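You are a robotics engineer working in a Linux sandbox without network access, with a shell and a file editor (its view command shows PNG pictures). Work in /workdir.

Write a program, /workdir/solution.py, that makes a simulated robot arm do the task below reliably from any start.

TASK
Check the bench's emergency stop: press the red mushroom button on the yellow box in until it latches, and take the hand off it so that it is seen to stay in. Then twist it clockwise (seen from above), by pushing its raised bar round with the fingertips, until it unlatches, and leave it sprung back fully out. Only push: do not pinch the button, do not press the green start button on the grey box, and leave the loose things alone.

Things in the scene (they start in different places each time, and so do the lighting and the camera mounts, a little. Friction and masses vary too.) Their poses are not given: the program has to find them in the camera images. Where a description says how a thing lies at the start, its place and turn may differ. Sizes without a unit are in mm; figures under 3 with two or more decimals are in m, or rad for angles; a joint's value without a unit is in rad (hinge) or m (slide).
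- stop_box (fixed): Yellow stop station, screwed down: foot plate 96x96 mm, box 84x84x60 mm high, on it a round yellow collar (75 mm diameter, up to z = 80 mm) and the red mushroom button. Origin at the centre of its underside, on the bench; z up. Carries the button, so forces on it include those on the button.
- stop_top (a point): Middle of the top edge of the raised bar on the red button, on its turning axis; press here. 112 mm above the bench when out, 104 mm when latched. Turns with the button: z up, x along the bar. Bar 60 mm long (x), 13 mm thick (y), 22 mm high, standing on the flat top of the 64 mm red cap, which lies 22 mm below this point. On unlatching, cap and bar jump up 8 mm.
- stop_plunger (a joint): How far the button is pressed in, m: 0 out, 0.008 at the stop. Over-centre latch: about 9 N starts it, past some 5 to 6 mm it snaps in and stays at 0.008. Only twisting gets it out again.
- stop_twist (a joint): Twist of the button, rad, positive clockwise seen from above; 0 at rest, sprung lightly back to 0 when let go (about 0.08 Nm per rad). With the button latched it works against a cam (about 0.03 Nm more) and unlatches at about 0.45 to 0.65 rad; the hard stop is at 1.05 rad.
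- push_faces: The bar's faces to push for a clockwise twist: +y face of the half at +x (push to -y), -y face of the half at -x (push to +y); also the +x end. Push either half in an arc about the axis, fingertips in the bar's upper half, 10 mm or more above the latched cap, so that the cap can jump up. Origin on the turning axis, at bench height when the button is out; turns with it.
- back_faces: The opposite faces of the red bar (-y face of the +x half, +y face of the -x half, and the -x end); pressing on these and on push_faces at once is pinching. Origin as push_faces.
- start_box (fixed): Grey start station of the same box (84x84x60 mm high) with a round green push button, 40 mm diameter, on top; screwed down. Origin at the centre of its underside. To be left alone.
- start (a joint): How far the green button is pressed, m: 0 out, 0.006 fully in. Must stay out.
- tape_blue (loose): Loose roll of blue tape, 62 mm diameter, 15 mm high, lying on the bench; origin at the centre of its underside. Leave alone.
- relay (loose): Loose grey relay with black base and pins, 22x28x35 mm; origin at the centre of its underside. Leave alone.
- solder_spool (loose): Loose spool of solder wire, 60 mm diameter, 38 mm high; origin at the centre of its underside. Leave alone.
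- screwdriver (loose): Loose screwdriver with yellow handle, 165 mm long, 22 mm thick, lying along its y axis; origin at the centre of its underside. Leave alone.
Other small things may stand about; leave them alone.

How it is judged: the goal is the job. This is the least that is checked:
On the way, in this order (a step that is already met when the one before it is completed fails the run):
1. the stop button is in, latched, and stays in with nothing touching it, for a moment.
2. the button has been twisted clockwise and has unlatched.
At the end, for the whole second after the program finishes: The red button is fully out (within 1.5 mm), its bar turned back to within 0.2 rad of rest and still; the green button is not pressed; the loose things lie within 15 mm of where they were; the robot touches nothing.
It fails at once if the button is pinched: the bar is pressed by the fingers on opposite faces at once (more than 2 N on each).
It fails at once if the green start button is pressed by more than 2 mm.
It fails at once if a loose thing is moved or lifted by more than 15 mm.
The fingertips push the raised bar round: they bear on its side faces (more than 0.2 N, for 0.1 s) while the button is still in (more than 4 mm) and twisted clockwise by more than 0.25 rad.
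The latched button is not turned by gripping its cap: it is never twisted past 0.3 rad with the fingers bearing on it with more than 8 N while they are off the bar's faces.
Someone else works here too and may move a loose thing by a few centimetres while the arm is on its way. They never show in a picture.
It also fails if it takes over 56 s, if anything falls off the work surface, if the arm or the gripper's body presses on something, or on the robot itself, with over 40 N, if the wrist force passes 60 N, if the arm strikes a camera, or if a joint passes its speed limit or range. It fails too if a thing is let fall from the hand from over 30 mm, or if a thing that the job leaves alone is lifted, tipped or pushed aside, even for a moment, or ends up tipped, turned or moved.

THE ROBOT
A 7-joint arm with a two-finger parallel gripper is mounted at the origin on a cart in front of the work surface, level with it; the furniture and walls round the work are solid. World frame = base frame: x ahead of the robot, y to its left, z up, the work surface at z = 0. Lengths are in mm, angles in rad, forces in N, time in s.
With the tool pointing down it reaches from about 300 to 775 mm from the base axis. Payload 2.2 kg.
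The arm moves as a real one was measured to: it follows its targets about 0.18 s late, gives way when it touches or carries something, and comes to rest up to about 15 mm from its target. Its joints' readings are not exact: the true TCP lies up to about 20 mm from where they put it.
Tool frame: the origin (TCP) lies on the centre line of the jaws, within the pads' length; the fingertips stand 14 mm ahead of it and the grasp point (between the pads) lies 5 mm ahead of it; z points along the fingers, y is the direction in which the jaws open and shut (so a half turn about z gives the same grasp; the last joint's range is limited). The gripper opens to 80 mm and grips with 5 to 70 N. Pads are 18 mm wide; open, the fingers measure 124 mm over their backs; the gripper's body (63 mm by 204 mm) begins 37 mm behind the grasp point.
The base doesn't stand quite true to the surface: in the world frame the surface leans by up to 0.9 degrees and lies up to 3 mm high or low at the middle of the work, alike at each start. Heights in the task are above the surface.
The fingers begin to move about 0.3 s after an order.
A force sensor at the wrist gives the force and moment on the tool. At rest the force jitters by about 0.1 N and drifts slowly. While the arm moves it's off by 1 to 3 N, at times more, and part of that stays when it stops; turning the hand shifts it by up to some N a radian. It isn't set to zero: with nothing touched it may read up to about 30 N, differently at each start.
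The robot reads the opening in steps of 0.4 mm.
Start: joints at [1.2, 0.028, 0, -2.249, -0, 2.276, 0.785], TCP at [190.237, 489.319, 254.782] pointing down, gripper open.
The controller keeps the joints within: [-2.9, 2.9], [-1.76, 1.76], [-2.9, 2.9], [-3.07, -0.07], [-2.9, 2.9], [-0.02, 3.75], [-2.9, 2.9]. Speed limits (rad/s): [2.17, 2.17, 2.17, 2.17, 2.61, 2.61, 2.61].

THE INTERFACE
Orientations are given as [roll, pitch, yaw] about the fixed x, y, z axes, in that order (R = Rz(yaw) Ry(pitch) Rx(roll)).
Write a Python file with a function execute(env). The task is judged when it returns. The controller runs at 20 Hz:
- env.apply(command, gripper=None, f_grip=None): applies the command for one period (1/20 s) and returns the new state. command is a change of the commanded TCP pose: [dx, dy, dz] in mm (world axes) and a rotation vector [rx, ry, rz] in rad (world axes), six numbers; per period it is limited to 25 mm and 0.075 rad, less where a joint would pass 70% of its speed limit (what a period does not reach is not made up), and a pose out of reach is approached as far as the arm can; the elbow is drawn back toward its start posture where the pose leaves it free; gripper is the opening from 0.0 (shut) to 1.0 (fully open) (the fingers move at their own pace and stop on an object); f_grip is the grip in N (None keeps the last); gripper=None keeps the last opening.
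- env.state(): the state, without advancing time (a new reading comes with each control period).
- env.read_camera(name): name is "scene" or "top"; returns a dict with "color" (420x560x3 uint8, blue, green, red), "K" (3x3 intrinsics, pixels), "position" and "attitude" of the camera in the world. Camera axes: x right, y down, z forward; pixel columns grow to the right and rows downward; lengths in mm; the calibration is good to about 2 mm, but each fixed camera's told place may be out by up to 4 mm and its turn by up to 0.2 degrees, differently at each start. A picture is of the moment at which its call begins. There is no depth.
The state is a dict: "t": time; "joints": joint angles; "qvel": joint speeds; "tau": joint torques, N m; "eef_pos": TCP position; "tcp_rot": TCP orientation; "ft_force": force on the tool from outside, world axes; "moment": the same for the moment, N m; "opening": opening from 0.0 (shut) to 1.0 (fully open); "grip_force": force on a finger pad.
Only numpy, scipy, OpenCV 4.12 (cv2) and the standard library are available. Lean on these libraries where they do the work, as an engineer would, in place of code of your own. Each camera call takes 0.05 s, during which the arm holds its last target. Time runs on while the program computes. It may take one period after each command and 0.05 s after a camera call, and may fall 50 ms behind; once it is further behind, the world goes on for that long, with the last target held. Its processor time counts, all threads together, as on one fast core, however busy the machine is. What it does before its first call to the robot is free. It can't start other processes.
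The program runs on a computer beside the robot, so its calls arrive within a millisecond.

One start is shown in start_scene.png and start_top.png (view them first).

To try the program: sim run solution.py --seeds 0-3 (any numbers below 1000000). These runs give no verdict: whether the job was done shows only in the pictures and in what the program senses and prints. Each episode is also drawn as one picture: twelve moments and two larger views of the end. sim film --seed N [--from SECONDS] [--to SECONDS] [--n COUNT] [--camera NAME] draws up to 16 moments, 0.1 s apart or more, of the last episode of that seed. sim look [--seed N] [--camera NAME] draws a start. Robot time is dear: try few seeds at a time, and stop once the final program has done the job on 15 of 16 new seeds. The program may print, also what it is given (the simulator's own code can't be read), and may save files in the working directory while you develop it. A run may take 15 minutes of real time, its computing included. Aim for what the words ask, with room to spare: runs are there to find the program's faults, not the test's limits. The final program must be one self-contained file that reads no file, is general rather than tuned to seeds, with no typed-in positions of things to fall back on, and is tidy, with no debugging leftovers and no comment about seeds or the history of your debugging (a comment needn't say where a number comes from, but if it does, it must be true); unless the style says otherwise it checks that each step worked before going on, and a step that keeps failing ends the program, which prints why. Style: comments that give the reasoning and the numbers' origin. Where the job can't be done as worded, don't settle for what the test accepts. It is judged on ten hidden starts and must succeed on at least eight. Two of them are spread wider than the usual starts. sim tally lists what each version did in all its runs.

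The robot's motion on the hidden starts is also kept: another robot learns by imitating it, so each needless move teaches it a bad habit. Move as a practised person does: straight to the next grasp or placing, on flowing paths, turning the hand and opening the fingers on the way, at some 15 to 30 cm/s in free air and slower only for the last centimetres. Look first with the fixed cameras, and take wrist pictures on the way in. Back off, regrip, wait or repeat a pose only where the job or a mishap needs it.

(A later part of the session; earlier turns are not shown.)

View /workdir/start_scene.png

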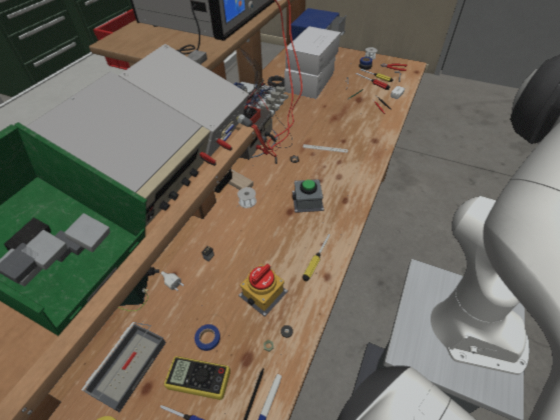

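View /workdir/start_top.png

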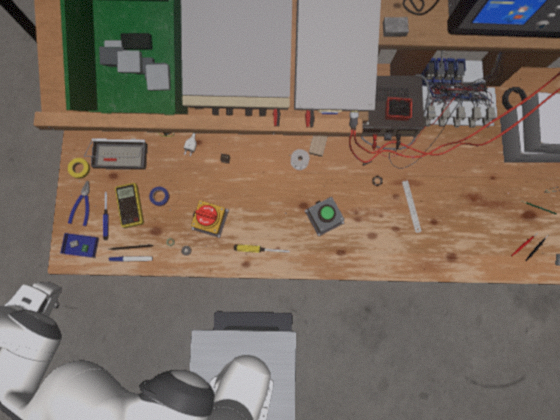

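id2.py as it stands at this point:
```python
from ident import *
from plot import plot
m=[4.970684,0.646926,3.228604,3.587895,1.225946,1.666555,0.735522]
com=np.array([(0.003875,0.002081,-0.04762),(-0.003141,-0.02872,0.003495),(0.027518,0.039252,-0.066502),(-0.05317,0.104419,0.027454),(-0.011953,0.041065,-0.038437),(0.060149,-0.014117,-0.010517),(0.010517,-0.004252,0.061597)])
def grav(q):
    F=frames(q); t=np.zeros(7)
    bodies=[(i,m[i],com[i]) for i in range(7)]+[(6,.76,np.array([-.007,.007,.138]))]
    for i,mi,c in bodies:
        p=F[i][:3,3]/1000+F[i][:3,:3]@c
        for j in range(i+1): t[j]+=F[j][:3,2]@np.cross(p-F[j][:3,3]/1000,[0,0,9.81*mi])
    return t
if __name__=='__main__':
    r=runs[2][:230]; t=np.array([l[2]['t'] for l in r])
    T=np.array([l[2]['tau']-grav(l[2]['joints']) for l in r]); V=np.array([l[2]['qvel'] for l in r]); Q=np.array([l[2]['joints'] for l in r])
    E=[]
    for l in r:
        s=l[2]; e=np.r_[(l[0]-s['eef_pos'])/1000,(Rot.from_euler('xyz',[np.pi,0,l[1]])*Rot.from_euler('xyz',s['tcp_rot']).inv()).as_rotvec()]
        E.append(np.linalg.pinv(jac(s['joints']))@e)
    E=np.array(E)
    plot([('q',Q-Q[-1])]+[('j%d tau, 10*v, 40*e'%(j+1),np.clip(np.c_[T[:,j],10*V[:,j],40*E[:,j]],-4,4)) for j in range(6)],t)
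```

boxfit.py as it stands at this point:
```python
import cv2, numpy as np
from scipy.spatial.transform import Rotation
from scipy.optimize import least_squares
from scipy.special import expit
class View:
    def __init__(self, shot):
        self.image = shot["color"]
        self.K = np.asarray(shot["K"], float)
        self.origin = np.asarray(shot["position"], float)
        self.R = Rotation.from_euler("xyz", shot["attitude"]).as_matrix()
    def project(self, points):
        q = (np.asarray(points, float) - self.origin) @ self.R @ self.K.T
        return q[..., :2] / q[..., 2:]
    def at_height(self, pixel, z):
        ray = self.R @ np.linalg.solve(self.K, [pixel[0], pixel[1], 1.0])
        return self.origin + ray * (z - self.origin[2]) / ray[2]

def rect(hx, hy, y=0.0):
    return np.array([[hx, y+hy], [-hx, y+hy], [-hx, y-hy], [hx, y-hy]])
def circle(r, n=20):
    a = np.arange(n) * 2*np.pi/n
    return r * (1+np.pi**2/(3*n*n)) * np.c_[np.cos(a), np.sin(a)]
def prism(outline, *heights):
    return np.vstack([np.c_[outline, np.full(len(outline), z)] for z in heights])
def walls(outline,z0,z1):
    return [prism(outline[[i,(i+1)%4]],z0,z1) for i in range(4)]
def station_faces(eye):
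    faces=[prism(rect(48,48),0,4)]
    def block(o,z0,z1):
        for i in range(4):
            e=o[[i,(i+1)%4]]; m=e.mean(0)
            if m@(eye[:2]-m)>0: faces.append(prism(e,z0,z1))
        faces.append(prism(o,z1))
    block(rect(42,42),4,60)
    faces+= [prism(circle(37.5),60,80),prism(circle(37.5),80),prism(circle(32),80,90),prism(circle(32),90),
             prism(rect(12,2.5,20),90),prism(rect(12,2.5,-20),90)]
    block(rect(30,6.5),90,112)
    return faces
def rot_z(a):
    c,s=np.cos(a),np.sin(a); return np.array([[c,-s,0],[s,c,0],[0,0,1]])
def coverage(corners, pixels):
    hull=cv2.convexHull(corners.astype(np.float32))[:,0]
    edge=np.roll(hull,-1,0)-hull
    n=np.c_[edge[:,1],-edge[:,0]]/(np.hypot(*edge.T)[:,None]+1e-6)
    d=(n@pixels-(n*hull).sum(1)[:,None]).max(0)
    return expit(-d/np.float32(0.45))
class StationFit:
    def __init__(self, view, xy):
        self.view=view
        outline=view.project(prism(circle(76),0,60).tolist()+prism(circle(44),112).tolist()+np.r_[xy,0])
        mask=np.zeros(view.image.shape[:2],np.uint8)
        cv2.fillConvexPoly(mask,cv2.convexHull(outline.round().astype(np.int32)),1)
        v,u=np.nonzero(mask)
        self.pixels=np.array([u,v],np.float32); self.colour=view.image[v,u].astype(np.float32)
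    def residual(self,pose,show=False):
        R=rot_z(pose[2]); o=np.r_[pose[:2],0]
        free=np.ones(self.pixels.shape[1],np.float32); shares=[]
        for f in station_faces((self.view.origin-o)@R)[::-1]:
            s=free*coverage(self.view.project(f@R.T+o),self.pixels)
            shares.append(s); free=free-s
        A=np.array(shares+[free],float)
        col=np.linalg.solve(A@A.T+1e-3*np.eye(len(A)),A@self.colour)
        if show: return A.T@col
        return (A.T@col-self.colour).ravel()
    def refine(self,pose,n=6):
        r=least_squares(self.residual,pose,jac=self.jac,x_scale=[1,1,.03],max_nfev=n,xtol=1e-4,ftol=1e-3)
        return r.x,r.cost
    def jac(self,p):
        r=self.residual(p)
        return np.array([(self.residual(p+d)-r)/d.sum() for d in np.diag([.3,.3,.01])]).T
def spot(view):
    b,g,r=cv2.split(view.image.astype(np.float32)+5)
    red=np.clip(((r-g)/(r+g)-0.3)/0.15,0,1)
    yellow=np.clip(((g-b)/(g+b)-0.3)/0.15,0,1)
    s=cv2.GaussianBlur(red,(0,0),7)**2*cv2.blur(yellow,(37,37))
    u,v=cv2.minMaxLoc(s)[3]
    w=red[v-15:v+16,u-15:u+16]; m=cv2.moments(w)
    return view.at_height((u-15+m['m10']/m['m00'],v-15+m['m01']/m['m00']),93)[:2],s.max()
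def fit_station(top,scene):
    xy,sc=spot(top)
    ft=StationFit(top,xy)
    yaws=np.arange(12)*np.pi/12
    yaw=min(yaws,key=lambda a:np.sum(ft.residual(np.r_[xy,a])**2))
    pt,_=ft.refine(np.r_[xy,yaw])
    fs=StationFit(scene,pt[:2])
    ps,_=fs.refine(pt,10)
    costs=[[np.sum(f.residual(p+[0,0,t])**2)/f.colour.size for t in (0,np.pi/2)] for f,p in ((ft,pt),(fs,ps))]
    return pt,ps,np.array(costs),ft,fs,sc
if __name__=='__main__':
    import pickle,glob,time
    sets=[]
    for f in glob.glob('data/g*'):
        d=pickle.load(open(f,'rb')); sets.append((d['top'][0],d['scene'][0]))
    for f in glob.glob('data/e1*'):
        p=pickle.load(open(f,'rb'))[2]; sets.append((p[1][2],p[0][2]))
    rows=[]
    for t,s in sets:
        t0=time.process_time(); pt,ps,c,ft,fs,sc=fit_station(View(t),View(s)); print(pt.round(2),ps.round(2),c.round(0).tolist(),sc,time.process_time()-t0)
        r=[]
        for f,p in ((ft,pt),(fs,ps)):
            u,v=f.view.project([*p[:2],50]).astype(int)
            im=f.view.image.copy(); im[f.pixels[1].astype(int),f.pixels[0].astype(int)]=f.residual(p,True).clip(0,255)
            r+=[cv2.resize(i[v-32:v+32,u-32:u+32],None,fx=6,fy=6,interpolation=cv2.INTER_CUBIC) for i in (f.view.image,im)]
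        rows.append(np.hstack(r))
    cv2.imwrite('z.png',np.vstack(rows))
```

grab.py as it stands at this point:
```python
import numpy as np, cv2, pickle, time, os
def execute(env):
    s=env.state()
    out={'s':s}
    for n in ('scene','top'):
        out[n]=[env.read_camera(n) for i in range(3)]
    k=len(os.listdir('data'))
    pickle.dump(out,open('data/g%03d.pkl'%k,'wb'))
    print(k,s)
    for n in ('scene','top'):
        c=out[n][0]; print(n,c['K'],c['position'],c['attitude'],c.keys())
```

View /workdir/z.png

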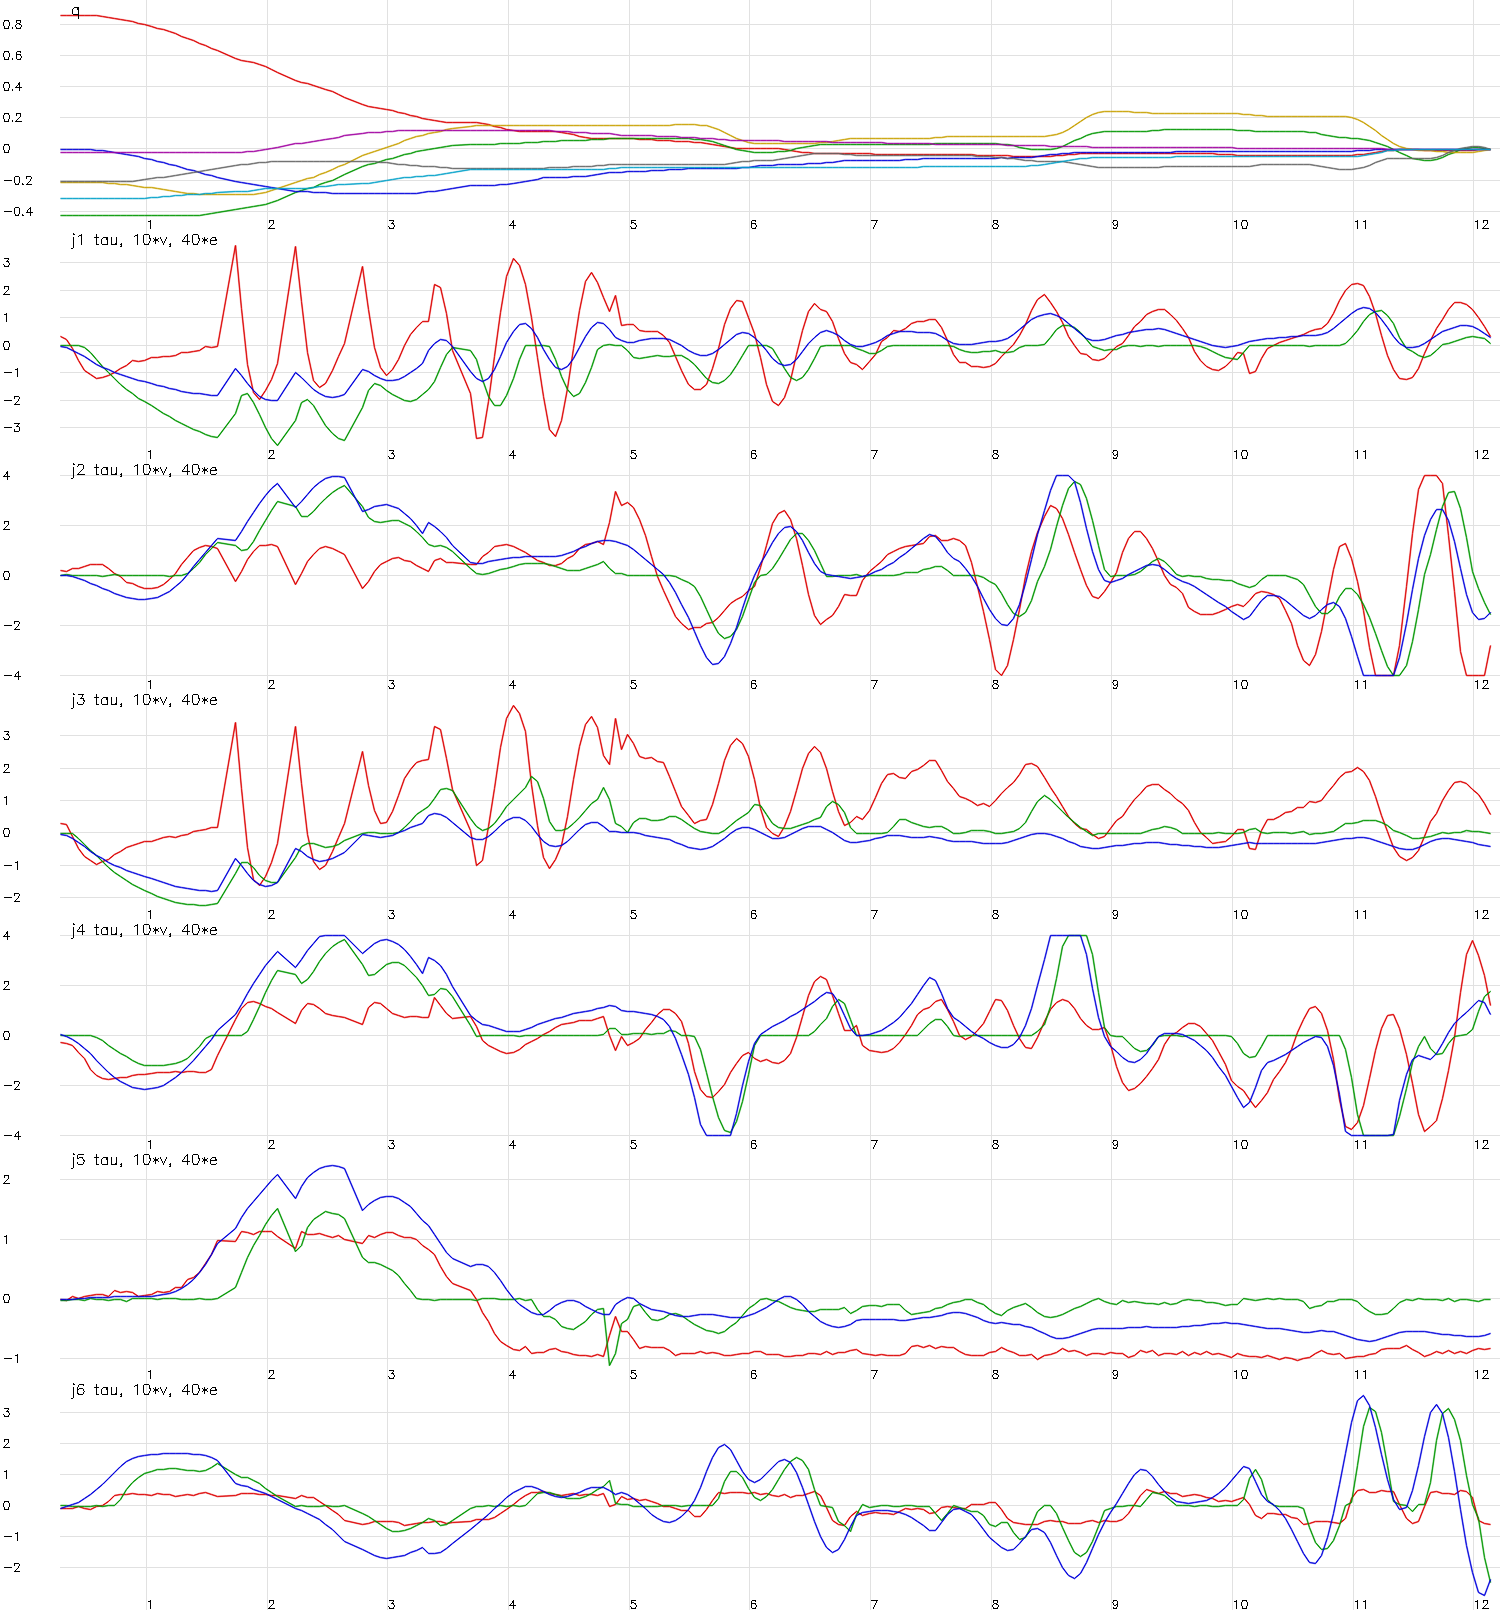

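```bash
cd /workdir; cat > surr.py <<'E'
from id2 import *
import sys
from scipy.optimize import least_squares
In=np.array([(0.70337,0.70661,0.009117),(0.007962,0.02811,0.025995),(0.037242,0.036155,0.01083),(0.025853,0.019552,0.028323),(0.035549,0.029474,0.008627),(0.001964,0.004354,0.005433),(0.012516,0.010027,0.004815)])
def mass(q):
    F=np.array(frames(q)); M=np.zeros((7,7)); z=F[:,:3,2]; o=F[:,:3,3]/1000
    for i,mi,c,I in [(i,m[i],com[i],In[i]) for i in range(7)]+[(6,.76,np.array([-.007,.007,.138]),np.array([.002,.002,.002]))]:
        R=F[i,:3,:3]; p=o[i]+R@c; k=(np.arange(7)<=i)[:,None]
        Jv=np.cross(z,p-o)*k; Jw=(z*k)@R
        M+=mi*Jv@Jv.T+(Jw*I)@Jw.T
    return M
Q0=np.array([1.2,0.028,0,-2.249,0,2.276,0.785]); RT=Rot.from_euler('z',-np.pi/4).as_matrix()
def fk(q):
    T=frames(q)[6]; return T[:3,3]+205.6*T[:3,2],T[:3,:3]@RT
def ikstep(qd,pos,yaw,ns):
    Rd=Rot.from_euler('xyz',[np.pi,0,yaw]).as_matrix()
    for it in range(2):
        p,R=fk(qd); J=jac(qd); Jp=np.linalg.pinv(J)
        qd=qd+Jp@np.r_[(pos-p)/1000,Rot.from_matrix(Rd@R.T).as_rotvec()]+(ns*(np.eye(7)-Jp@J)@(Q0-qd) if it==0 else 0)
    return qd
if __name__=='__main__':
  R4=[r[:330] for r in runs]
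  for ns in (.02,.05,.1,.2):
    D=[]
    for r in R4:
        qd=Q0.copy(); QD=[]
        for l in r: qd=ikstep(qd,l[0],l[1],ns); QD.append(qd)
        D.append((np.array(QD),[jac(l[2]['joints']) for l in r],[l[2]['tau']-grav(l[2]['joints']) for l in r]))
    for d in (0,.3,.6,1):
        A=[];b=[]
        for r,(QD,Js,Ts) in zip(R4,D):
            for i in range(2,len(r)):
                if r[i][2]['t']-r[i-1][2]['t']>.06: continue
                s=r[i][2]; e=QD[i]*(1-d)+d*QD[i-1]-s['joints']; v=s['qvel']; J=Js[i]
                P=J[:3].T@J[:3]; W=J[3:].T@J[3:]
                A.append(np.c_[np.diag(e),P@e,W@e,-np.diag(v),-P@v,-W@v]); b.append(Ts[i])
        A=np.vstack(A);b=np.hstack(b); c=np.linalg.lstsq(A,b,rcond=None)[0]
        print(ns,d,c.round(1),np.std((b-A@c).reshape(-1,7),0).round(2))
E
python3 surr.py
```

```text
0.02 0 [-0.6 12.1 -1.  25.4 -2.1 12.5  0.6 96.2 -6.5 -1.2  0.5 -1.6  5.1 -3.3  0.2 -0.5 15.9 -1.5] [0.84 1.   0.83 0.73 0.64 0.27 0.48]
0.02 0.3 [-0.6 11.7 -1.  28.9 -2.1 13.   0.6 99.5 -6.8 -1.3  0.3 -1.6  5.8 -3.3  0.2 -0.6 15.5 -1.5] [0.85 1.02 0.84 0.69 0.64 0.26 0.48]
0.02 0.6 [ -0.6  11.2  -0.9  32.5  -2.1  13.3   0.6 101.4  -6.7  -1.4   0.1  -1.7   6.4  -3.2   0.1  -0.6  14.7  -1.4] [0.86 1.05 0.85 0.66 0.64 0.26 0.48]
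0.02 1 [-0.6 10.3 -0.9 37.1 -2.1 12.9  0.5 99.8 -6.1 -1.5 -0.3 -1.8  7.  -3.2 -0.1 -0.6 13.  -1.2] [0.89 1.1  0.87 0.63 0.63 0.25 0.47]
0.05 0 [-0.6 13.2 -1.  25.1 -2.2 12.8  0.7 98.9 -6.4 -1.3  0.8 -1.6  5.  -3.3  0.3 -0.5 16.4 -1.5] [0.84 0.99 0.83 0.72 0.63 0.27 0.48]
0.05 0.3 [ -0.6  12.9  -1.   28.6  -2.2  13.4   0.7 102.4  -6.7  -1.3   0.6  -1.7   5.7  -3.3   0.3  -0.5  16.   -1.5] [0.84 1.01 0.83 0.69 0.63 0.26 0.48]
0.05 0.6 [ -0.6  12.5  -1.   32.2  -2.3  13.7   0.6 104.4  -6.8  -1.4   0.4  -1.8   6.4  -3.2   0.2  -0.6  15.3  -1.4] [0.86 1.04 0.85 0.65 0.63 0.26 0.48]
0.05 1 [ -0.6  11.6  -1.   36.8  -2.3  13.4   0.6 102.8  -6.1  -1.6   0.1  -1.9   6.9  -3.2   0.   -0.6  13.5  -1.2] [0.88 1.09 0.87 0.63 0.63 0.25 0.47]
0.1 0 [-0.6 13.5 -1.  25.1 -2.3 12.9  0.7 99.5 -6.4 -1.3  0.9 -1.7  5.1 -3.3  0.3 -0.5 16.6 -1.5] [0.83 0.99 0.82 0.72 0.63 0.27 0.48]
0.1 0.3 [ -0.6  13.3  -1.   28.5  -2.3  13.5   0.7 103.1  -6.7  -1.4   0.7  -1.8   5.7  -3.3   0.3  -0.5  16.2  -1.5] [0.84 1.01 0.83 0.69 0.63 0.26 0.48]
0.1 0.6 [ -0.6  12.8  -1.   32.2  -2.3  13.8   0.6 105.   -6.7  -1.5   0.5  -1.9   6.4  -3.2   0.3  -0.6  15.5  -1.4] [0.86 1.04 0.84 0.66 0.63 0.26 0.48]
0.1 1 [ -0.6  12.1  -1.   36.7  -2.3  13.6   0.6 103.5  -6.1  -1.6   0.1  -2.    7.   -3.2   0.1  -0.6  13.7  -1.2] [0.88 1.09 0.87 0.63 0.62 0.25 0.47]
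0.2 0 [-0.6 13.6 -1.  25.1 -2.4 12.9  0.7 99.8 -6.4 -1.3  0.8 -1.7  5.1 -3.3  0.3 -0.5 16.7 -1.5] [0.83 1.   0.82 0.73 0.62 0.27 0.48]
0.2 0.3 [ -0.6  13.4  -1.   28.6  -2.4  13.5   0.7 103.4  -6.7  -1.4   0.7  -1.8   5.8  -3.3   0.4  -0.5  16.3  -1.5] [0.84 1.02 0.83 0.69 0.63 0.26 0.48]
0.2 0.6 [ -0.6  13.   -1.   32.2  -2.4  13.9   0.6 105.3  -6.7  -1.5   0.5  -1.9   6.4  -3.2   0.3  -0.6  15.5  -1.4] [0.86 1.04 0.84 0.66 0.62 0.26 0.48]
0.2 1 [ -0.6  12.3  -1.   36.8  -2.4  13.7   0.6 103.8  -6.1  -1.6   0.1  -2.    7.   -3.2   0.1  -0.6  13.8  -1.2] [0.88 1.09 0.86 0.63 0.62 0.25 0.47]
```

```bash
cd /workdir; cat > s2.py <<'E'
from surr import *
R4=[r[:330] for r in runs]
D=[[(jac(l[2]['joints']),l[2]['tau']-grav(l[2]['joints'])) for l in r] for r in R4]
for d in (0,.5,1):
    Kq=np.array([40,30,50,25,35,25,10.]); rows=[]
    for r,Dr in zip(R4,D):
        for i in range(2,len(r)):
            if r[i][2]['t']-r[i-1][2]['t']>.06: continue
            s=r[i][2]; J,T=Dr[i]; c=r[i][0]*(1-d)+d*r[i-1][0]; y=r[i][1]*(1-d)+d*r[i-1][1]
            e=ikstep(s['joints'],c,y,0)-s['joints']; v=s['qvel']
            P=J[:3].T@J[:3]; W=J[3:].T@J[3:]; n=np.linalg.svd(J)[2][-1]; n*=np.sign(n[0])
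            rows.append((np.c_[np.diag(e),P@e,W@e,-np.diag(v),-P@v,-W@v],T,n,s['joints']))
    for it in range(4):
        A=[];b=[]
        for a,T,n,q in rows:
            k=Kq*n;k/=np.linalg.norm(k);Pn=np.eye(7)-np.outer(k,k);A.append(Pn@a);b.append(Pn@T)
        A=np.vstack(A);b=np.hstack(b); c=np.linalg.lstsq(A,b,rcond=None)[0]
        print(d,c.round(1),np.std((b-A@c).reshape(-1,7),0).round(2))
        break
al=np.array([(T-a@c)@(Kq*n)/np.sum((Kq*n)**2) for a,T,n,q in rows]); 
plot([('alpha',al),('null dist',[n@(Q0-q) for a,T,n,q in rows]),('q1q3',[q[[0,2]] for a,T,n,q in rows]),('res',(b-A@c).reshape(-1,7))],np.arange(len(al))*.05)
E
python3 s2.py
```

View /workdir/z.png

```text
0 [ 20.8  34.1  27.2  16.   35.   23.2   9.7 204.6   5.6   7.1   6.9   7.4   4.5   6.    2.7   1.7  21.1   1. ] [0.56 0.49 0.42 0.52 0.19 0.21 0.18]
0.5 [ 33.4  38.1  38.5  19.2  35.9  27.   10.3 251.1   8.2   7.9   7.7   7.8   5.3   5.5   3.4   1.7  24.6   1.3] [0.46 0.34 0.34 0.37 0.13 0.19 0.12]
1 [ 51.   41.4  52.1  21.5  35.   30.    9.7 304.8  12.    8.3   8.1   7.4   5.6   4.6   3.8   1.5  28.    1.6] [0.35 0.2  0.26 0.2  0.09 0.18 0.06]
```

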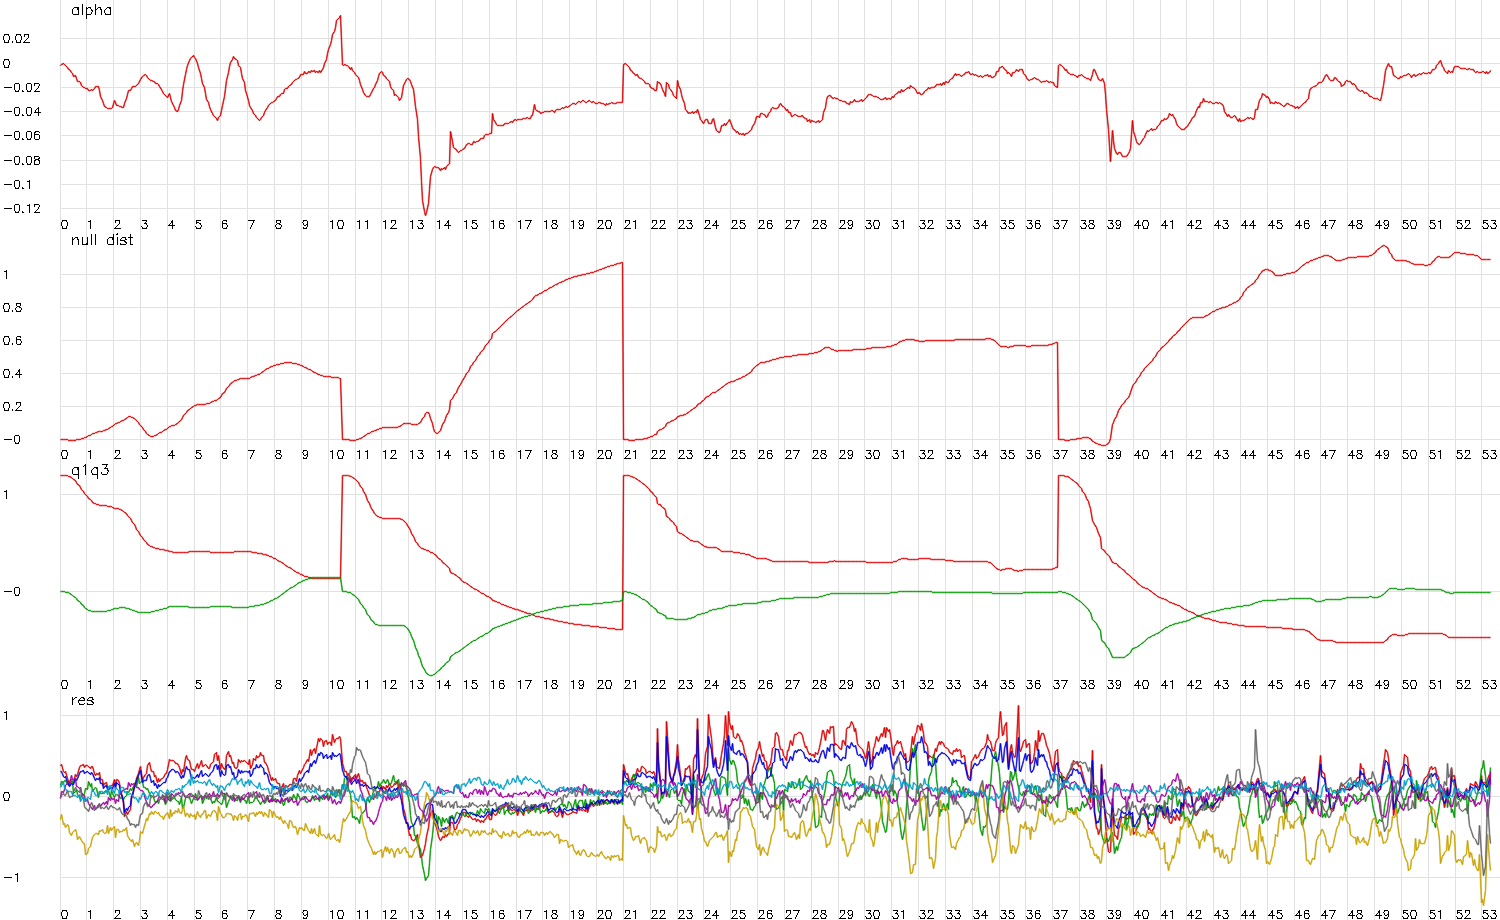

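```bash
cd /workdir; cat > fake.py <<'E'
from surr import *
KQ=np.array([40,30,50,25,35,25,10.]);KD=np.array([4,6,5,5,3,2,1.]);KX=np.diag([400,400,400,15,15,15.]);DX=np.diag([37,37,37,2,2,2.])
class Fake:
    def __init__(s,fr=(.6,.9,.7,1.1,.9,.42,.3),delay=.04,arm=.1,visc=0.,q=Q0,ks=1.,ds=1.,ns=.02):
        s.q=np.array(q,float);s.v=np.zeros(7);s.qd=s.q.copy();s.fr=np.array(fr);s.delay=delay;s.arm=arm;s.visc=visc;s.t=0;s.ks=ks;s.ds=ds;s.ns=ns
        s.p,s.R=fk(s.q);s.H=[(-1,s.qd),(0,s.qd)];s.f=np.zeros(7)
    def state(s):
        p,R=fk(s.q);return dict(t=s.t,joints=s.q.copy(),qvel=s.v.copy(),eef_pos=p,tcp_rot=Rot.from_matrix(R).as_euler('xyz'),ft_force=np.zeros(3),moment=np.zeros(3),opening=0.)
    def apply(s,c,gripper=None,f_grip=None,hold=False):
        c=np.array(c,float);s.p=s.p+c[:3];s.R=Rot.from_rotvec(c[3:]).as_matrix()@s.R
        for it in range(0 if hold else 2):
            p,R=fk(s.qd);J=jac(s.qd);Jp=np.linalg.pinv(J)
            if it==0:
                n=np.linalg.svd(J)[2][-1]; s.qd=s.qd+s.ns*n*n[2]*(-s.qd[2])*2
            s.qd=s.qd+Jp@np.r_[(s.p-p)/1000,Rot.from_matrix(s.R@R.T).as_rotvec()]
        s.H=s.H[-4:]+[(s.t+.05,s.qd)];T=[h[0] for h in s.H];Q=np.array([h[1] for h in s.H])
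        J=jac(s.q);K=np.diag(KQ)+s.ks*J.T@KX@J;D=np.diag(KD+s.visc)+s.ds*J.T@DX@J;M=mass(s.q)+s.arm*np.eye(7);h=.01
        A=np.linalg.inv(M+h*D)*h; dA=np.diag(A)
        for k in range(5):
            s.t+=h;qd=np.array([np.interp(s.t-s.delay,T,Q[:,j]) for j in range(7)])
            v=s.v+A@(K@(qd-s.q)-D@s.v+s.f)
            for it in range(3):
                for j in range(7):
                    f=min(s.fr[j],max(-s.fr[j],s.f[j]-v[j]/dA[j]));v+=A[:,j]*(f-s.f[j]);s.f[j]=f
            s.v=v;s.q=s.q+h*v
        return s.state()
    def read_camera(s,n): s.apply(np.zeros(6),hold=True)
def replay(r,**k):
    e=Fake(**k);c=e.p.copy();y=1.2;out=[];e.t=0;t0=r[0][2]['t']-.05
    for l in r:
        while l[2]['t']-t0-e.t>.075: e.read_camera(0)
        s=e.apply(np.r_[l[0]-c,0,0,l[1]-y]);c=l[0];y=l[1];out.append(np.r_[s['eef_pos']-l[2]['eef_pos'],200*(Rot.from_euler('xyz',s['tcp_rot'])*Rot.from_euler('xyz',l[2]['tcp_rot']).inv()).as_rotvec()])
    return np.array(out)
def res(x):
    o=[]
    for r in runs:
        r=r[:250];w=np.array([1. if np.linalg.norm(l[3])<2.5 else 0.1 for l in r])
        o.append(replay(r,fr=x[:7],delay=x[7],arm=x[8],visc=x[9],ks=x[10],ds=x[11],ns=x[12])*w[:,None])
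    return np.vstack(o).ravel()
if __name__=='__main__':
    from multiprocessing import Pool
    x=np.array([.6,.9,.7,1.1,.9,.42,.3,.04,.1,.1,1,1,.02]);print(np.std(res(x).reshape(-1,6),0))
    with Pool(4) as P:
        r=least_squares(res,x,diff_step=.05,x_scale=x,loss='soft_l1',max_nfev=10,bounds=(0,5),workers=P.map)
    print(r.x.round(3).tolist(),np.std(r.fun.reshape(-1,6),0))
E
time OMP_NUM_THREADS=1 python3 fake.py
```

```text
[2.453 3.822 1.524 0.817 0.932 3.843]
[1.053, 0.591, 0.618, 1.401, 0.982, 0.465, 0.468, 0.06, 0.063, 0.671, 0.893, 0.913, 0.017] [1.187 1.205 1.383 0.652 0.713 0.684]

real	1m14.358s
user	3m18.550s
sys	0m0.195s
```

```bash
cd /workdir; cat > tune.py <<'E'
from fake import *
X=[1.053, 0.591, 0.618, 1.401, 0.982, 0.465, 0.468, 0.06, 0.063, 0.671, 0.893, 0.913, 0.017]
def mk(sc=1): return Fake(fr=np.array(X[:7])*sc,delay=X[7],arm=X[8],visc=X[9],ks=X[10],ds=X[11],ns=X[12])
FR=np.array([1.,.6,.6,1.4,1.,.45,.45]);DT=.05
class Servo:
    def __init__(s,env,ff=1,ki=.1,kp=0,play=.002,lag=3.6,drift=1):
        s.env=env;s.st=env.state();s.ref=np.r_[s.st['eef_pos'],0,0,1.2];s.cmd=s.ref.copy();s.H=[s.ref]*8;s.b=np.zeros(3);s.s=np.zeros(7);s.log=[]
        s.ff,s.ki,s.kp,s.play,s.lag,s.drift=ff,ki,kp,play,lag,drift
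    def step(s,p,yaw=None):
        ref=np.r_[p,0,0,s.ref[5] if yaw is None else yaw]
        exp=np.array([.1,.17,.23,.23,.17,.1])@np.array(s.H[-6:])[:,:3] if s.lag>3.5 else np.array([.15,.22,.26,.22,.15])@np.array(s.H[-5:])[:,:3]
        e=exp-s.st['eef_pos']; s.b+=s.ki*e
        q=s.st['joints'];J=jac(q);U=np.array([1000]*3+[1]*3)
        d=ref-s.ref; d[:3]+=s.ki*e
        n=np.linalg.svd(J)[2][-1]
        dq=np.linalg.pinv(J)@(d/U)-s.drift*.034*n*n[2]*q[2]
        s.s=np.clip(s.s+np.clip(dq/s.play,-.7,.7),-1,1)
        K=np.diag(KQ)+.9*J.T@KX@J
        cmd=ref+np.r_[s.b+s.kp*e,0,0,0]+s.ff*U*(J@np.linalg.solve(K,FR*s.s))
        s.st=s.env.apply(cmd-s.cmd);s.cmd=cmd;s.ref=ref;s.H.append(ref);s.log.append((exp,s.st['eef_pos'],e,cmd))
    def go(s,p,T,hold=0,yaw=None):
        p0=s.ref[:3].copy();y0=s.ref[5];n=int(T/DT)
        for i in range(1,n+hold+1):
            u=min(1,i/n);u=u*u*(3-2*u);s.step(p0+(p-p0)*u,None if yaw is None else y0+(yaw-y0)*u)
def trial(B,a,sc=1,**k):
    s=Servo(mk(sc),**k);C=np.r_[B,0];Z=np.array([0,0,1.]);R=Rot.from_euler('z',a).as_matrix()
    s.go(C+165*Z,2.8,0,0.);n=len(s.log);s.go(C+125*Z,1.2);s.go(C+118*Z,.6);s.go(C+132*Z,.4);st=R@[22,26,0]
    s.go(C+st+132*Z,.5);s.go(C+st+108*Z,.6);st=R@[22,17,108];s.go(C+st,.4)
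    for th in np.arange(0,1,.03): s.step(C+Rot.from_euler('z',-th).apply(st))
    s.go(s.ref[:3]+40*Z,.6,6)
    return s,n
def score(k):
    E=[]
    for B,a,sc in (((405,-208),.6,1),((615,170),2.6,.8),((520,0),-2,1.2),((460,200),-1,1)):
        s,n=trial(B,a,sc,**k);E.append(np.array([l[2] for l in s.log[n+8:]]))
    E=np.vstack(E);return k,np.sqrt((E**2).mean(0)),abs(E).max(0)
if __name__=='__main__':
    from multiprocessing import Pool
    ks=[dict(ff=ff,ki=ki,kp=kp,play=pl,lag=lag,drift=dr) for ff,ki,kp,pl,lag,dr in [(0,0,0,.002,3.6,1),(0,.1,0,.002,3.6,1),(0,.1,.4,.002,3.6,1),(1,0,0,.002,3.6,1),(1,0,0,.001,3.6,1),(1,0,0,.001,3.6,0),(1,0,0,.001,3,1),(1,.05,0,.001,3.6,1),(1,.05,0,.0005,3.6,1),(1,.05,.3,.001,3.6,1),(1,.1,.3,.001,3.6,1),(.8,.05,.3,.001,3.6,1),(.8,.05,.3,.001,3.6,0),(.8,.05,.6,.001,3.6,1),(.8,.05,.3,.001,3,1),(.8,.08,.3,.0005,3,1)]]
    with Pool(4) as P:
        for r in P.map(score,ks): print(*r)
E
OMP_NUM_THREADS=1 python3 tune.py
```

```text
{'ff': 0, 'ki': 0, 'kp': 0, 'play': 0.002, 'lag': 3.6, 'drift': 1} [5.737 2.881 4.112] [11.055  7.681 11.482]
{'ff': 0, 'ki': 0.1, 'kp': 0, 'play': 0.002, 'lag': 3.6, 'drift': 1} [4.133 1.911 4.01 ] [10.487  7.367 12.74 ]
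{'ff': 0, 'ki': 0.1, 'kp': 0.4, 'play': 0.002, 'lag': 3.6, 'drift': 1} [3.017 1.665 3.466] [ 9.505  6.896 11.498]
{'ff': 1, 'ki': 0, 'kp': 0, 'play': 0.002, 'lag': 3.6, 'drift': 1} [1.638 1.089 2.597] [6.45  5.875 9.082]
{'ff': 1, 'ki': 0, 'kp': 0, 'play': 0.001, 'lag': 3.6, 'drift': 1} [1.651 1.062 2.58 ] [6.411 5.886 9.005]
{'ff': 1, 'ki': 0, 'kp': 0, 'play': 0.001, 'lag': 3.6, 'drift': 0} [1.682 1.499 2.542] [6.06  5.471 8.841]
{'ff': 1, 'ki': 0, 'kp': 0, 'play': 0.001, 'lag': 3, 'drift': 1} [1.979 1.384 3.36 ] [ 8.768  8.038 11.53 ]
{'ff': 1, 'ki': 0.05, 'kp': 0, 'play': 0.001, 'lag': 3.6, 'drift': 1} [1.925 1.479 2.728] [7.114 5.951 9.215]
{'ff': 1, 'ki': 0.05, 'kp': 0, 'play': 0.0005, 'lag': 3.6, 'drift': 1} [1.91  1.463 2.723] [7.136 5.937 9.258]
{'ff': 1, 'ki': 0.05, 'kp': 0.3, 'play': 0.001, 'lag': 3.6, 'drift': 1} [1.561 1.366 2.603] [6.726 5.807 8.689]
{'ff': 1, 'ki': 0.1, 'kp': 0.3, 'play': 0.001, 'lag': 3.6, 'drift': 1} [1.359 1.174 2.768] [6.242 5.929 9.13 ]
{'ff': 0.8, 'ki': 0.05, 'kp': 0.3, 'play': 0.001, 'lag': 3.6, 'drift': 1} [1.942 1.479 2.737] [7.054 6.142 9.509]
{'ff': 0.8, 'ki': 0.05, 'kp': 0.3, 'play': 0.001, 'lag': 3.6, 'drift': 0} [1.996 1.565 2.703] [6.811 5.756 9.399]
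{'ff': 0.8, 'ki': 0.05, 'kp': 0.6, 'play': 0.001, 'lag': 3.6, 'drift': 1} [1.651 1.391 2.703] [6.459 6.158 8.981]
{'ff': 0.8, 'ki': 0.05, 'kp': 0.3, 'play': 0.001, 'lag': 3, 'drift': 1} [2.579 2.24  3.437] [ 9.319  8.745 11.89 ]
{'ff': 0.8, 'ki': 0.08, 'kp': 0.3, 'play': 0.0005, 'lag': 3, 'drift': 1} [2.315 1.808 3.531] [ 8.419  7.755 11.707]
```

```bash
cd /workdir; cat > t2.py <<'E'
from tune import *
P=[]
for B,a in (((405,-208),.6),((615,170),2.6)):
  s,n=trial(B,a,1,ff=1,ki=.05,kp=.3,play=.001)
  L=s.log[n-10:];C=np.r_[B,120]
  P+=[('pos',np.clip(np.c_[[l[1]-C for l in L],[l[0]-C for l in L]],-50,50)),('pos-exp',[-l[2] for l in L]),('cmd',np.clip([l[3][:3]-C for l in L],-50,50))]
plot(P,np.arange(len(L))*.05)
E
python3 t2.py
```

View /workdir/z.png

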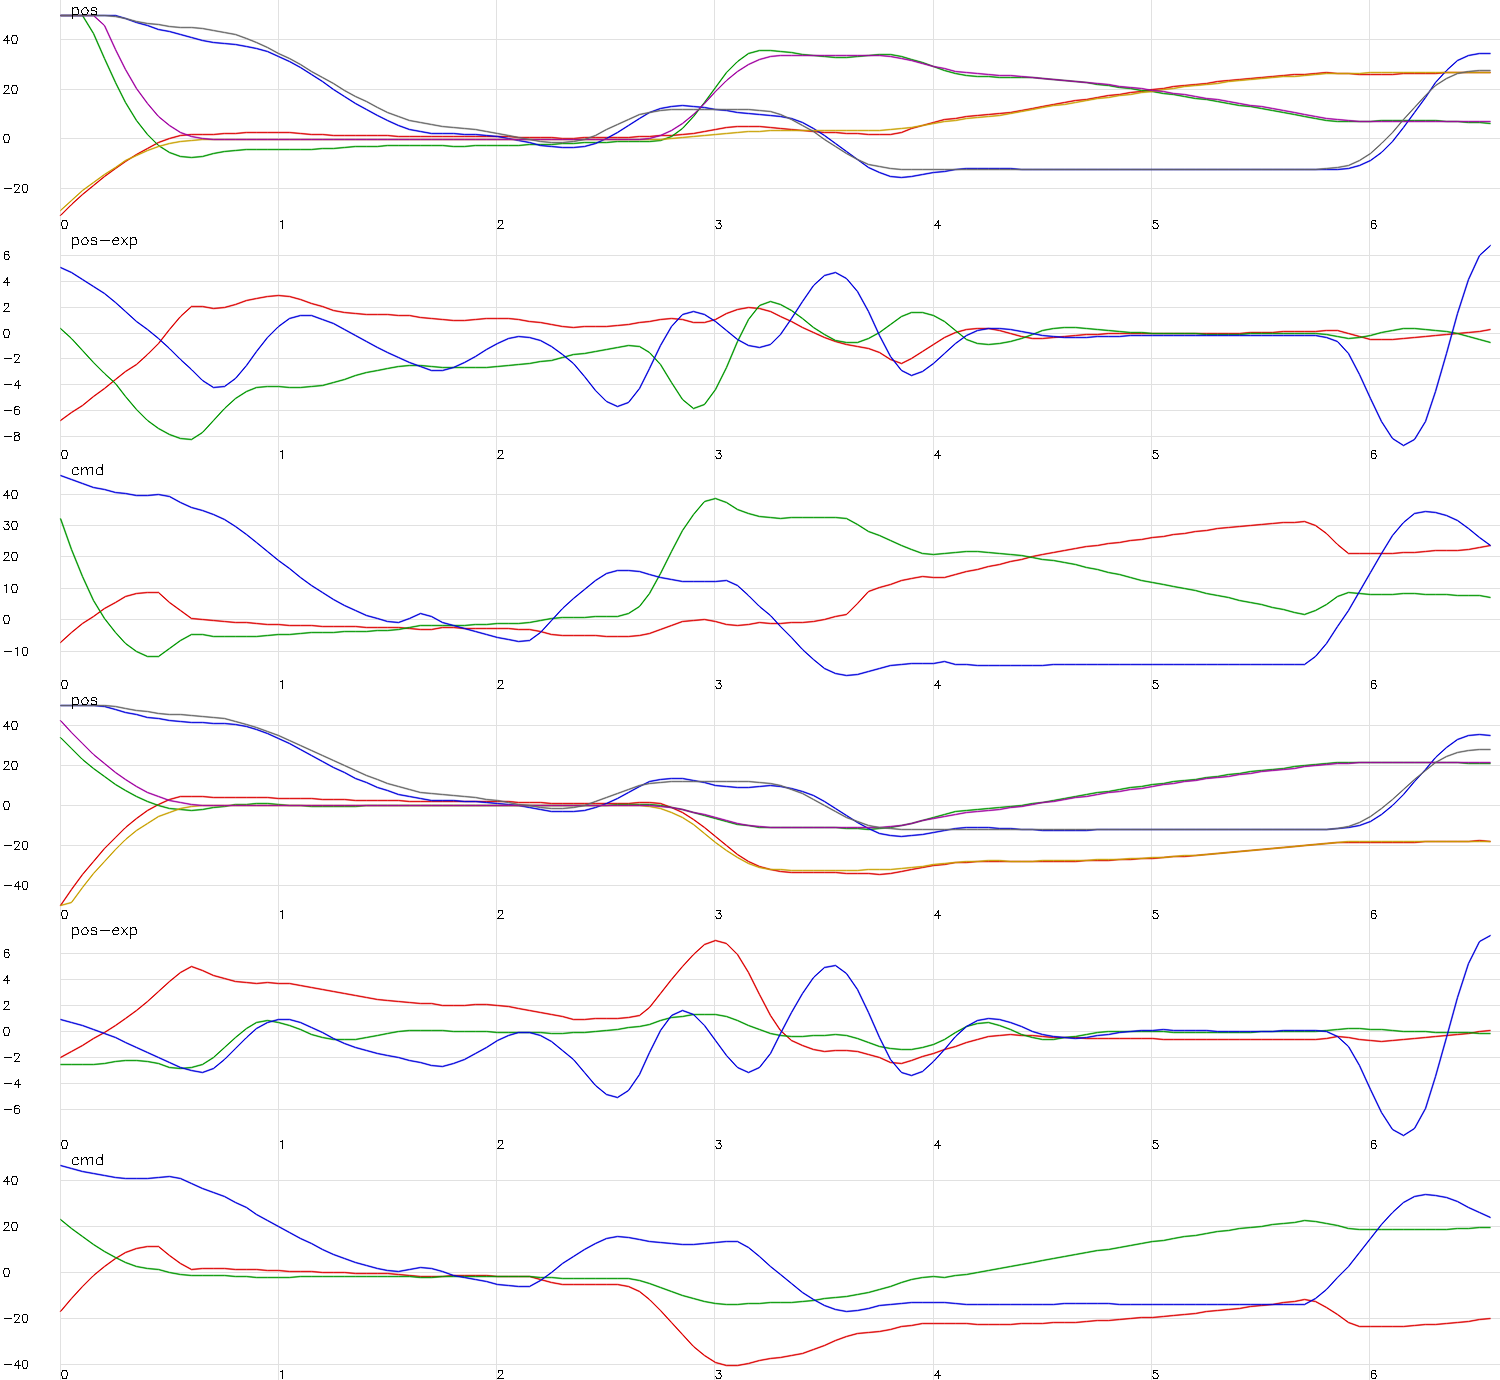

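```bash
cd /workdir; cat > motion.py <<'E'
DT = 0.05
UP = np.array([0.0, 0.0, 1.0])
DH = [(0, 333, 0), (0, 0, -1), (0, 316, 1), (82.5, 0, 1), (-82.5, 384, -1), (0, 0, 1), (88, 0, 1)]
TCP_OFFSET = 205.6
def link_frames(joints):
    T, frames = np.eye(4), []
    for (a, d, quarter), q in zip(DH, joints):
        ca, sa, c, s = 1 - abs(quarter), quarter, np.cos(q), np.sin(q)
        T = T @ np.array([[c, -s, 0, a], [s*ca, c*ca, -sa, -d*sa], [s*sa, c*sa, ca, d*ca], [0, 0, 0, 1]])
        frames.append(T)
    return np.array(frames)
def jacobian(joints):
    F = link_frames(joints); axes, origins = F[:, :3, 2], F[:, :3, 3]
    tcp = origins[6] + TCP_OFFSET * axes[6]
    return np.vstack([np.cross(axes, tcp - origins).T / 1000, axes.T])
class Arm:
    KQ=np.diag([40,30,50,25,35,25,10.]); KX=np.diag([360,360,360,13.5,13.5,13.5])
    FR=np.array([1.,.6,.6,1.4,1.,.45,.45]); U=np.array([1000.]*3+[1.]*3)
    LAG=np.array([.05,.10,.15,.20,.22,.18,.10])
    def __init__(s,env):
        s.env=env; s.state=env.state(); s.log=[]; s.pics=[]; s.tag=''
        s.ref=s.pos.copy(); s.yaw=s.state['tcp_rot'][2]; s.cmd=np.r_[s.ref,0,0,s.yaw]
        s.past=[s.ref]*7; s.trim=np.zeros(3); s.err=np.zeros(3); s.slide=np.zeros(7); s.speed=0.
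        s.wrenches=[]; s.note(); s.tare()
    def note(s):
        st=s.state; m=st['moment']
        s.wrenches=s.wrenches[-2:]+[np.array([-m[1]/.205,m[0]/.205,st['ft_force'][2]])]
    def tare(s): s.zero=np.mean(s.wrenches,0)
    @property
    def pos(s): return s.state['eef_pos']
    @property
    def force(s): return s.wrenches[-1]-s.zero
    def step(s,ref,yaw=None,push=np.zeros(3),servo=1.):
        yaw=s.yaw if yaw is None else yaw
        exp=s.LAG@np.array(s.past)
        fast=np.linalg.norm(s.past[-1]-s.past[0])/(6*DT)
        e=(exp-s.pos)*servo/(1+(fast/60)**2)
        s.trim=np.clip(s.trim+.08*e,-15,15)
        q=s.state['joints']; J=jacobian(q); n=np.linalg.svd(J)[2][-1]
        dq=np.linalg.pinv(J)@(np.r_[ref-s.ref+.08*e,0,0,yaw-s.yaw]/s.U)-.034*n*n[2]*q[2]
        s.slide=np.clip(s.slide+np.clip(dq/.001,-.7,.7),-1,1)
        tq=s.FR*s.slide+J[:3].T@push
        cmd=np.r_[ref+s.trim+.3*e,0,0,yaw]+s.U*(J@np.linalg.solve(s.KQ+J.T@s.KX@J,tq))
        d=cmd-s.cmd
        d/=max(1,np.linalg.norm(d[:3])/24,np.linalg.norm(d[3:])/.07)
        r=(Rotation.from_rotvec(s.cmd[3:]*[1,1,0]+d[3:]*[1,1,0])*Rotation.from_rotvec([0,0,d[5]])*Rotation.from_rotvec(s.cmd[3:]*[1,1,0]).inv()).as_rotvec()
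        s.state=s.env.apply(np.r_[d[:3],r],gripper=0.,f_grip=20); s.note()
        s.speed=np.linalg.norm(ref-s.ref)/DT
        s.cmd=s.cmd+d; s.ref=np.array(ref,float); s.yaw=yaw; s.past=s.past[1:]+[s.ref]
        s.log.append((s.tag,s.ref.copy(),s.cmd.copy(),exp,s.force,s.state))
    def look(s,n):
        st=s.env.state(); c=s.env.read_camera(n); s.pics.append((n,st,c))
        s.past=s.past[1:]+[s.ref]; s.state=s.env.state()
        return c,st
    def path(s,points,cruise,end=0.,accel=500.,start=None):
        pts=np.array([s.ref,*points]); u=np.linspace(0,1,200)
        curve=BPoly(pts[:,None],[0,1])(u)
        arc=np.r_[0,np.cumsum(np.linalg.norm(np.diff(curve,axis=0),axis=1))]
        v=s.speed if start is None else start; x=0
        while x<arc[-1]:
            v=min(cruise,v+accel*DT,np.sqrt(end**2+2*accel*(arc[-1]-x)+(accel*DT)**2)-accel*DT+2)
            v=max(v,min(end,s.speed+accel*DT))
            x=min(arc[-1],x+v*DT)
            yield np.array([np.interp(x,arc,curve[:,k]) for k in range(3)]),x/arc[-1]
    def move(s,points,cruise,end=0.,accel=500.,start=None):
        for p,u in s.path(points,cruise,end,accel,start): s.step(p)
E
python3 - <<'E'
src=open('boxfit.py').read().split("if __name__")[0]+'import pickle\nfrom scipy.interpolate import BPoly\n'+open('motion.py').read()
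src+='''
def execute(env):
    a=Arm(env); sc=a.look('scene')[0]; tp=a.look('top')[0]
    pt,ps,c,ft,fs,sc=fit_station(View(tp),View(sc))
    B=(pt+ps)/2; print(pt,ps,c.ravel())
    res={}
    try: work(a,B,res)
    finally:
        pickle.dump((pt,ps,res,a.log,a.pics),open('data/q_%d_%d.pkl'%(B[0],B[1]),'wb'))
def hold(a,n):
    for i in range(n): a.step(a.ref)
def probe(a,d,v,dist,F):
    a.tare()
    for i in range(int(dist/v/DT)):
        a.step(a.ref+d*v*DT)
        if -a.force@d>F and i>2: return a.pos.copy()
def work(a,B,res):
    Z=UP; ex=rot_z(B[2])[:,0]
    if ex[0]>0: ex=-ex
    ey=np.cross(Z,ex); C=np.r_[B[:2],0]; res['ex']=ex; res['C0']=C.copy()
    a.tag='travel'; y0=a.yaw; k=0
    for p,u in a.path([C+Z*270,C+Z*270,C+Z*185],280,50):
        w=min(1,u/.85); a.step(p,y0*(1-w*w*(3-2*w)))
        if u>.55 and k==0: k=1; a.look('scene'); a.look('top')
    a.look('scene'); a.look('top')
    C=C+[4,-4,0]
    a.move([C+Z*160,C+Z*150],80,25)
    a.tag='top'; p=probe(a,-Z,25,60,3); res['top']=p; zt=p[2]; res['qtop']=a.state['joints']
    if zt<118: zt+=22
    up=zt+16; lo=zt-9
    def side(name,d,start,at):
        a.tag='move'; S=at-d*start; P=np.r_[a.ref[:2],up]
        a.move([P,P+Z*5,S+Z*(up+5),S+Z*up,S+Z*lo],110,0,400,0); hold(a,5)
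        a.tag=name; p=probe(a,d,18,start,.8); res[name]=p; res['q'+name]=a.state['joints']
        a.tag='move'; a.move([p-d*3],60,start=0)
        return (p-res['C0'])
    y1=side('y+',-ey,33,C)@ey; y2=side('y-',ey,31-(y1-17),res['C0']+ex*((C-res['C0'])@ex))@ey
    C=res['C0']+ey*(y1+y2)/2
    x1=side('x+',-ex,57,C)@ex; x2=side('x-',ex,52-(x1-41),C)@ex
    C=C+ex*(x1+x2)/2; res['C']=C
    print('off',C-res['C0'],'halfy',(y1-y2)/2-6.5,'halfx',(x1-x2)/2-30,'ztop',zt,'ex',ex)
    a.tag='move'; P=np.r_[a.ref[:2],up]; a.move([P,P+Z*10,C+Z*(up+10),C+Z*up,C+Z*(zt+8)],110,30,400,0)
    a.tag='press'; p=probe(a,-Z,30,45,3); res['touch']=p
    for F in np.arange(2,25,1.2):
        a.step(a.ref,push=-Z*F,servo=0)
        if a.pos[2]<p[2]-6 and a.force[2]>8: break
    res['press']=a.pos.copy(); print('press',F,a.pos-p)
    zl=a.pos[2]; a.tag='lift'
    for f in (.6,.3,0): a.step(a.ref,push=-Z*F*f,servo=0)
    S=C+ex*24+ey*27
    a.move([C+Z*(zl+22),C+Z*(zl+28),S+Z*(zl+28),S+Z*(zl+15),S+Z*(zl-10)],90,0,300,0); hold(a,4)
    a.tag='reach'; p=probe(a,-ey,22,25,.8); res['face']=p; print('face',(p-C)@ex,(p-C)@ey,p[2]-zl)
    a.tag='twist'; st=a.ref.copy(); K=p-ex*((p-C)@ex-20)-ey*((p-C)@ey-6.5); K[2]=0; arm=K-C
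    for th in np.arange(0,1.3,.025):
        R=rot_z(-th); a.step(st+R@arm-arm,push=-(R@ey)*(1.5+4*th))
        if np.linalg.norm(a.force)>11: break
    print('th',th)
    a.tag='back'
    for t in np.arange(th,-.3,-.07): a.step(st+rot_z(-t)@arm-arm)
    a.move([a.ref+Z*60,C+[0,-50,zl+100]],200,start=0); hold(a,4); a.look('scene'); a.look('top')
'''
open('ex3.py','w').write(src)
E
sim run ex3.py --seeds 1,3
```

```text
seed 1: ran (24.95 s, 0.1 s of it while the program computed)
  peaks (forces smoothed over 0.04 s; joint_speed as a share of its limit): {'wrist_N': 21.99, 'joint_speed': 0.28}
  printed:
    [641.22752716  -6.12683939   2.38705598] [646.19908164  -8.85169755   2.38556796] [101.49883104 137.27487779 101.50011234 138.51867156]
    off [ 5.29530231 -7.58181753  0.        ] halfy 15.512640464453884 halfx 13.392204959293352 ztop 138.1361205076515 ex [-0.72807916  0.68549306  0.        ]
    press 15.200000000000003 [ 0.4491666  -0.04671615 -9.3376322 ]
    face 26.47344361243632 16.58476152021263 -8.647839542804519
    th 1.2750000000000001
seed 3: ran (25.66 s, 0.11 s of it while the program computed)
  peaks (forces smoothed over 0.04 s; joint_speed as a share of its limit): {'wrist_N': 21.82, 'joint_speed': 0.33}
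  printed:
    [ 512.62416889 -312.51680638    2.97959243] [ 516.02269117 -313.28605847    3.00401489] [187.85755399 242.28422933 148.45283517 225.17897595]
    off [-1.04026745 -4.88380286  0.        ] halfy 14.87243297135759 halfx 8.925067150324956 ztop 139.5564892848034 ex [-0.98880259  0.1492295   0.        ]
    press 15.200000000000003 [ 0.72154747 -0.4427841  -9.09562   ]
    face 21.333992778033316 19.97987793165257 -10.372528888040861
    th 1.2750000000000001
seed 1 drawn, picture: /workdir/pics/film_8_1.png
seed 3 drawn, picture: /workdir/pics/film_8_3.png
2 run
```

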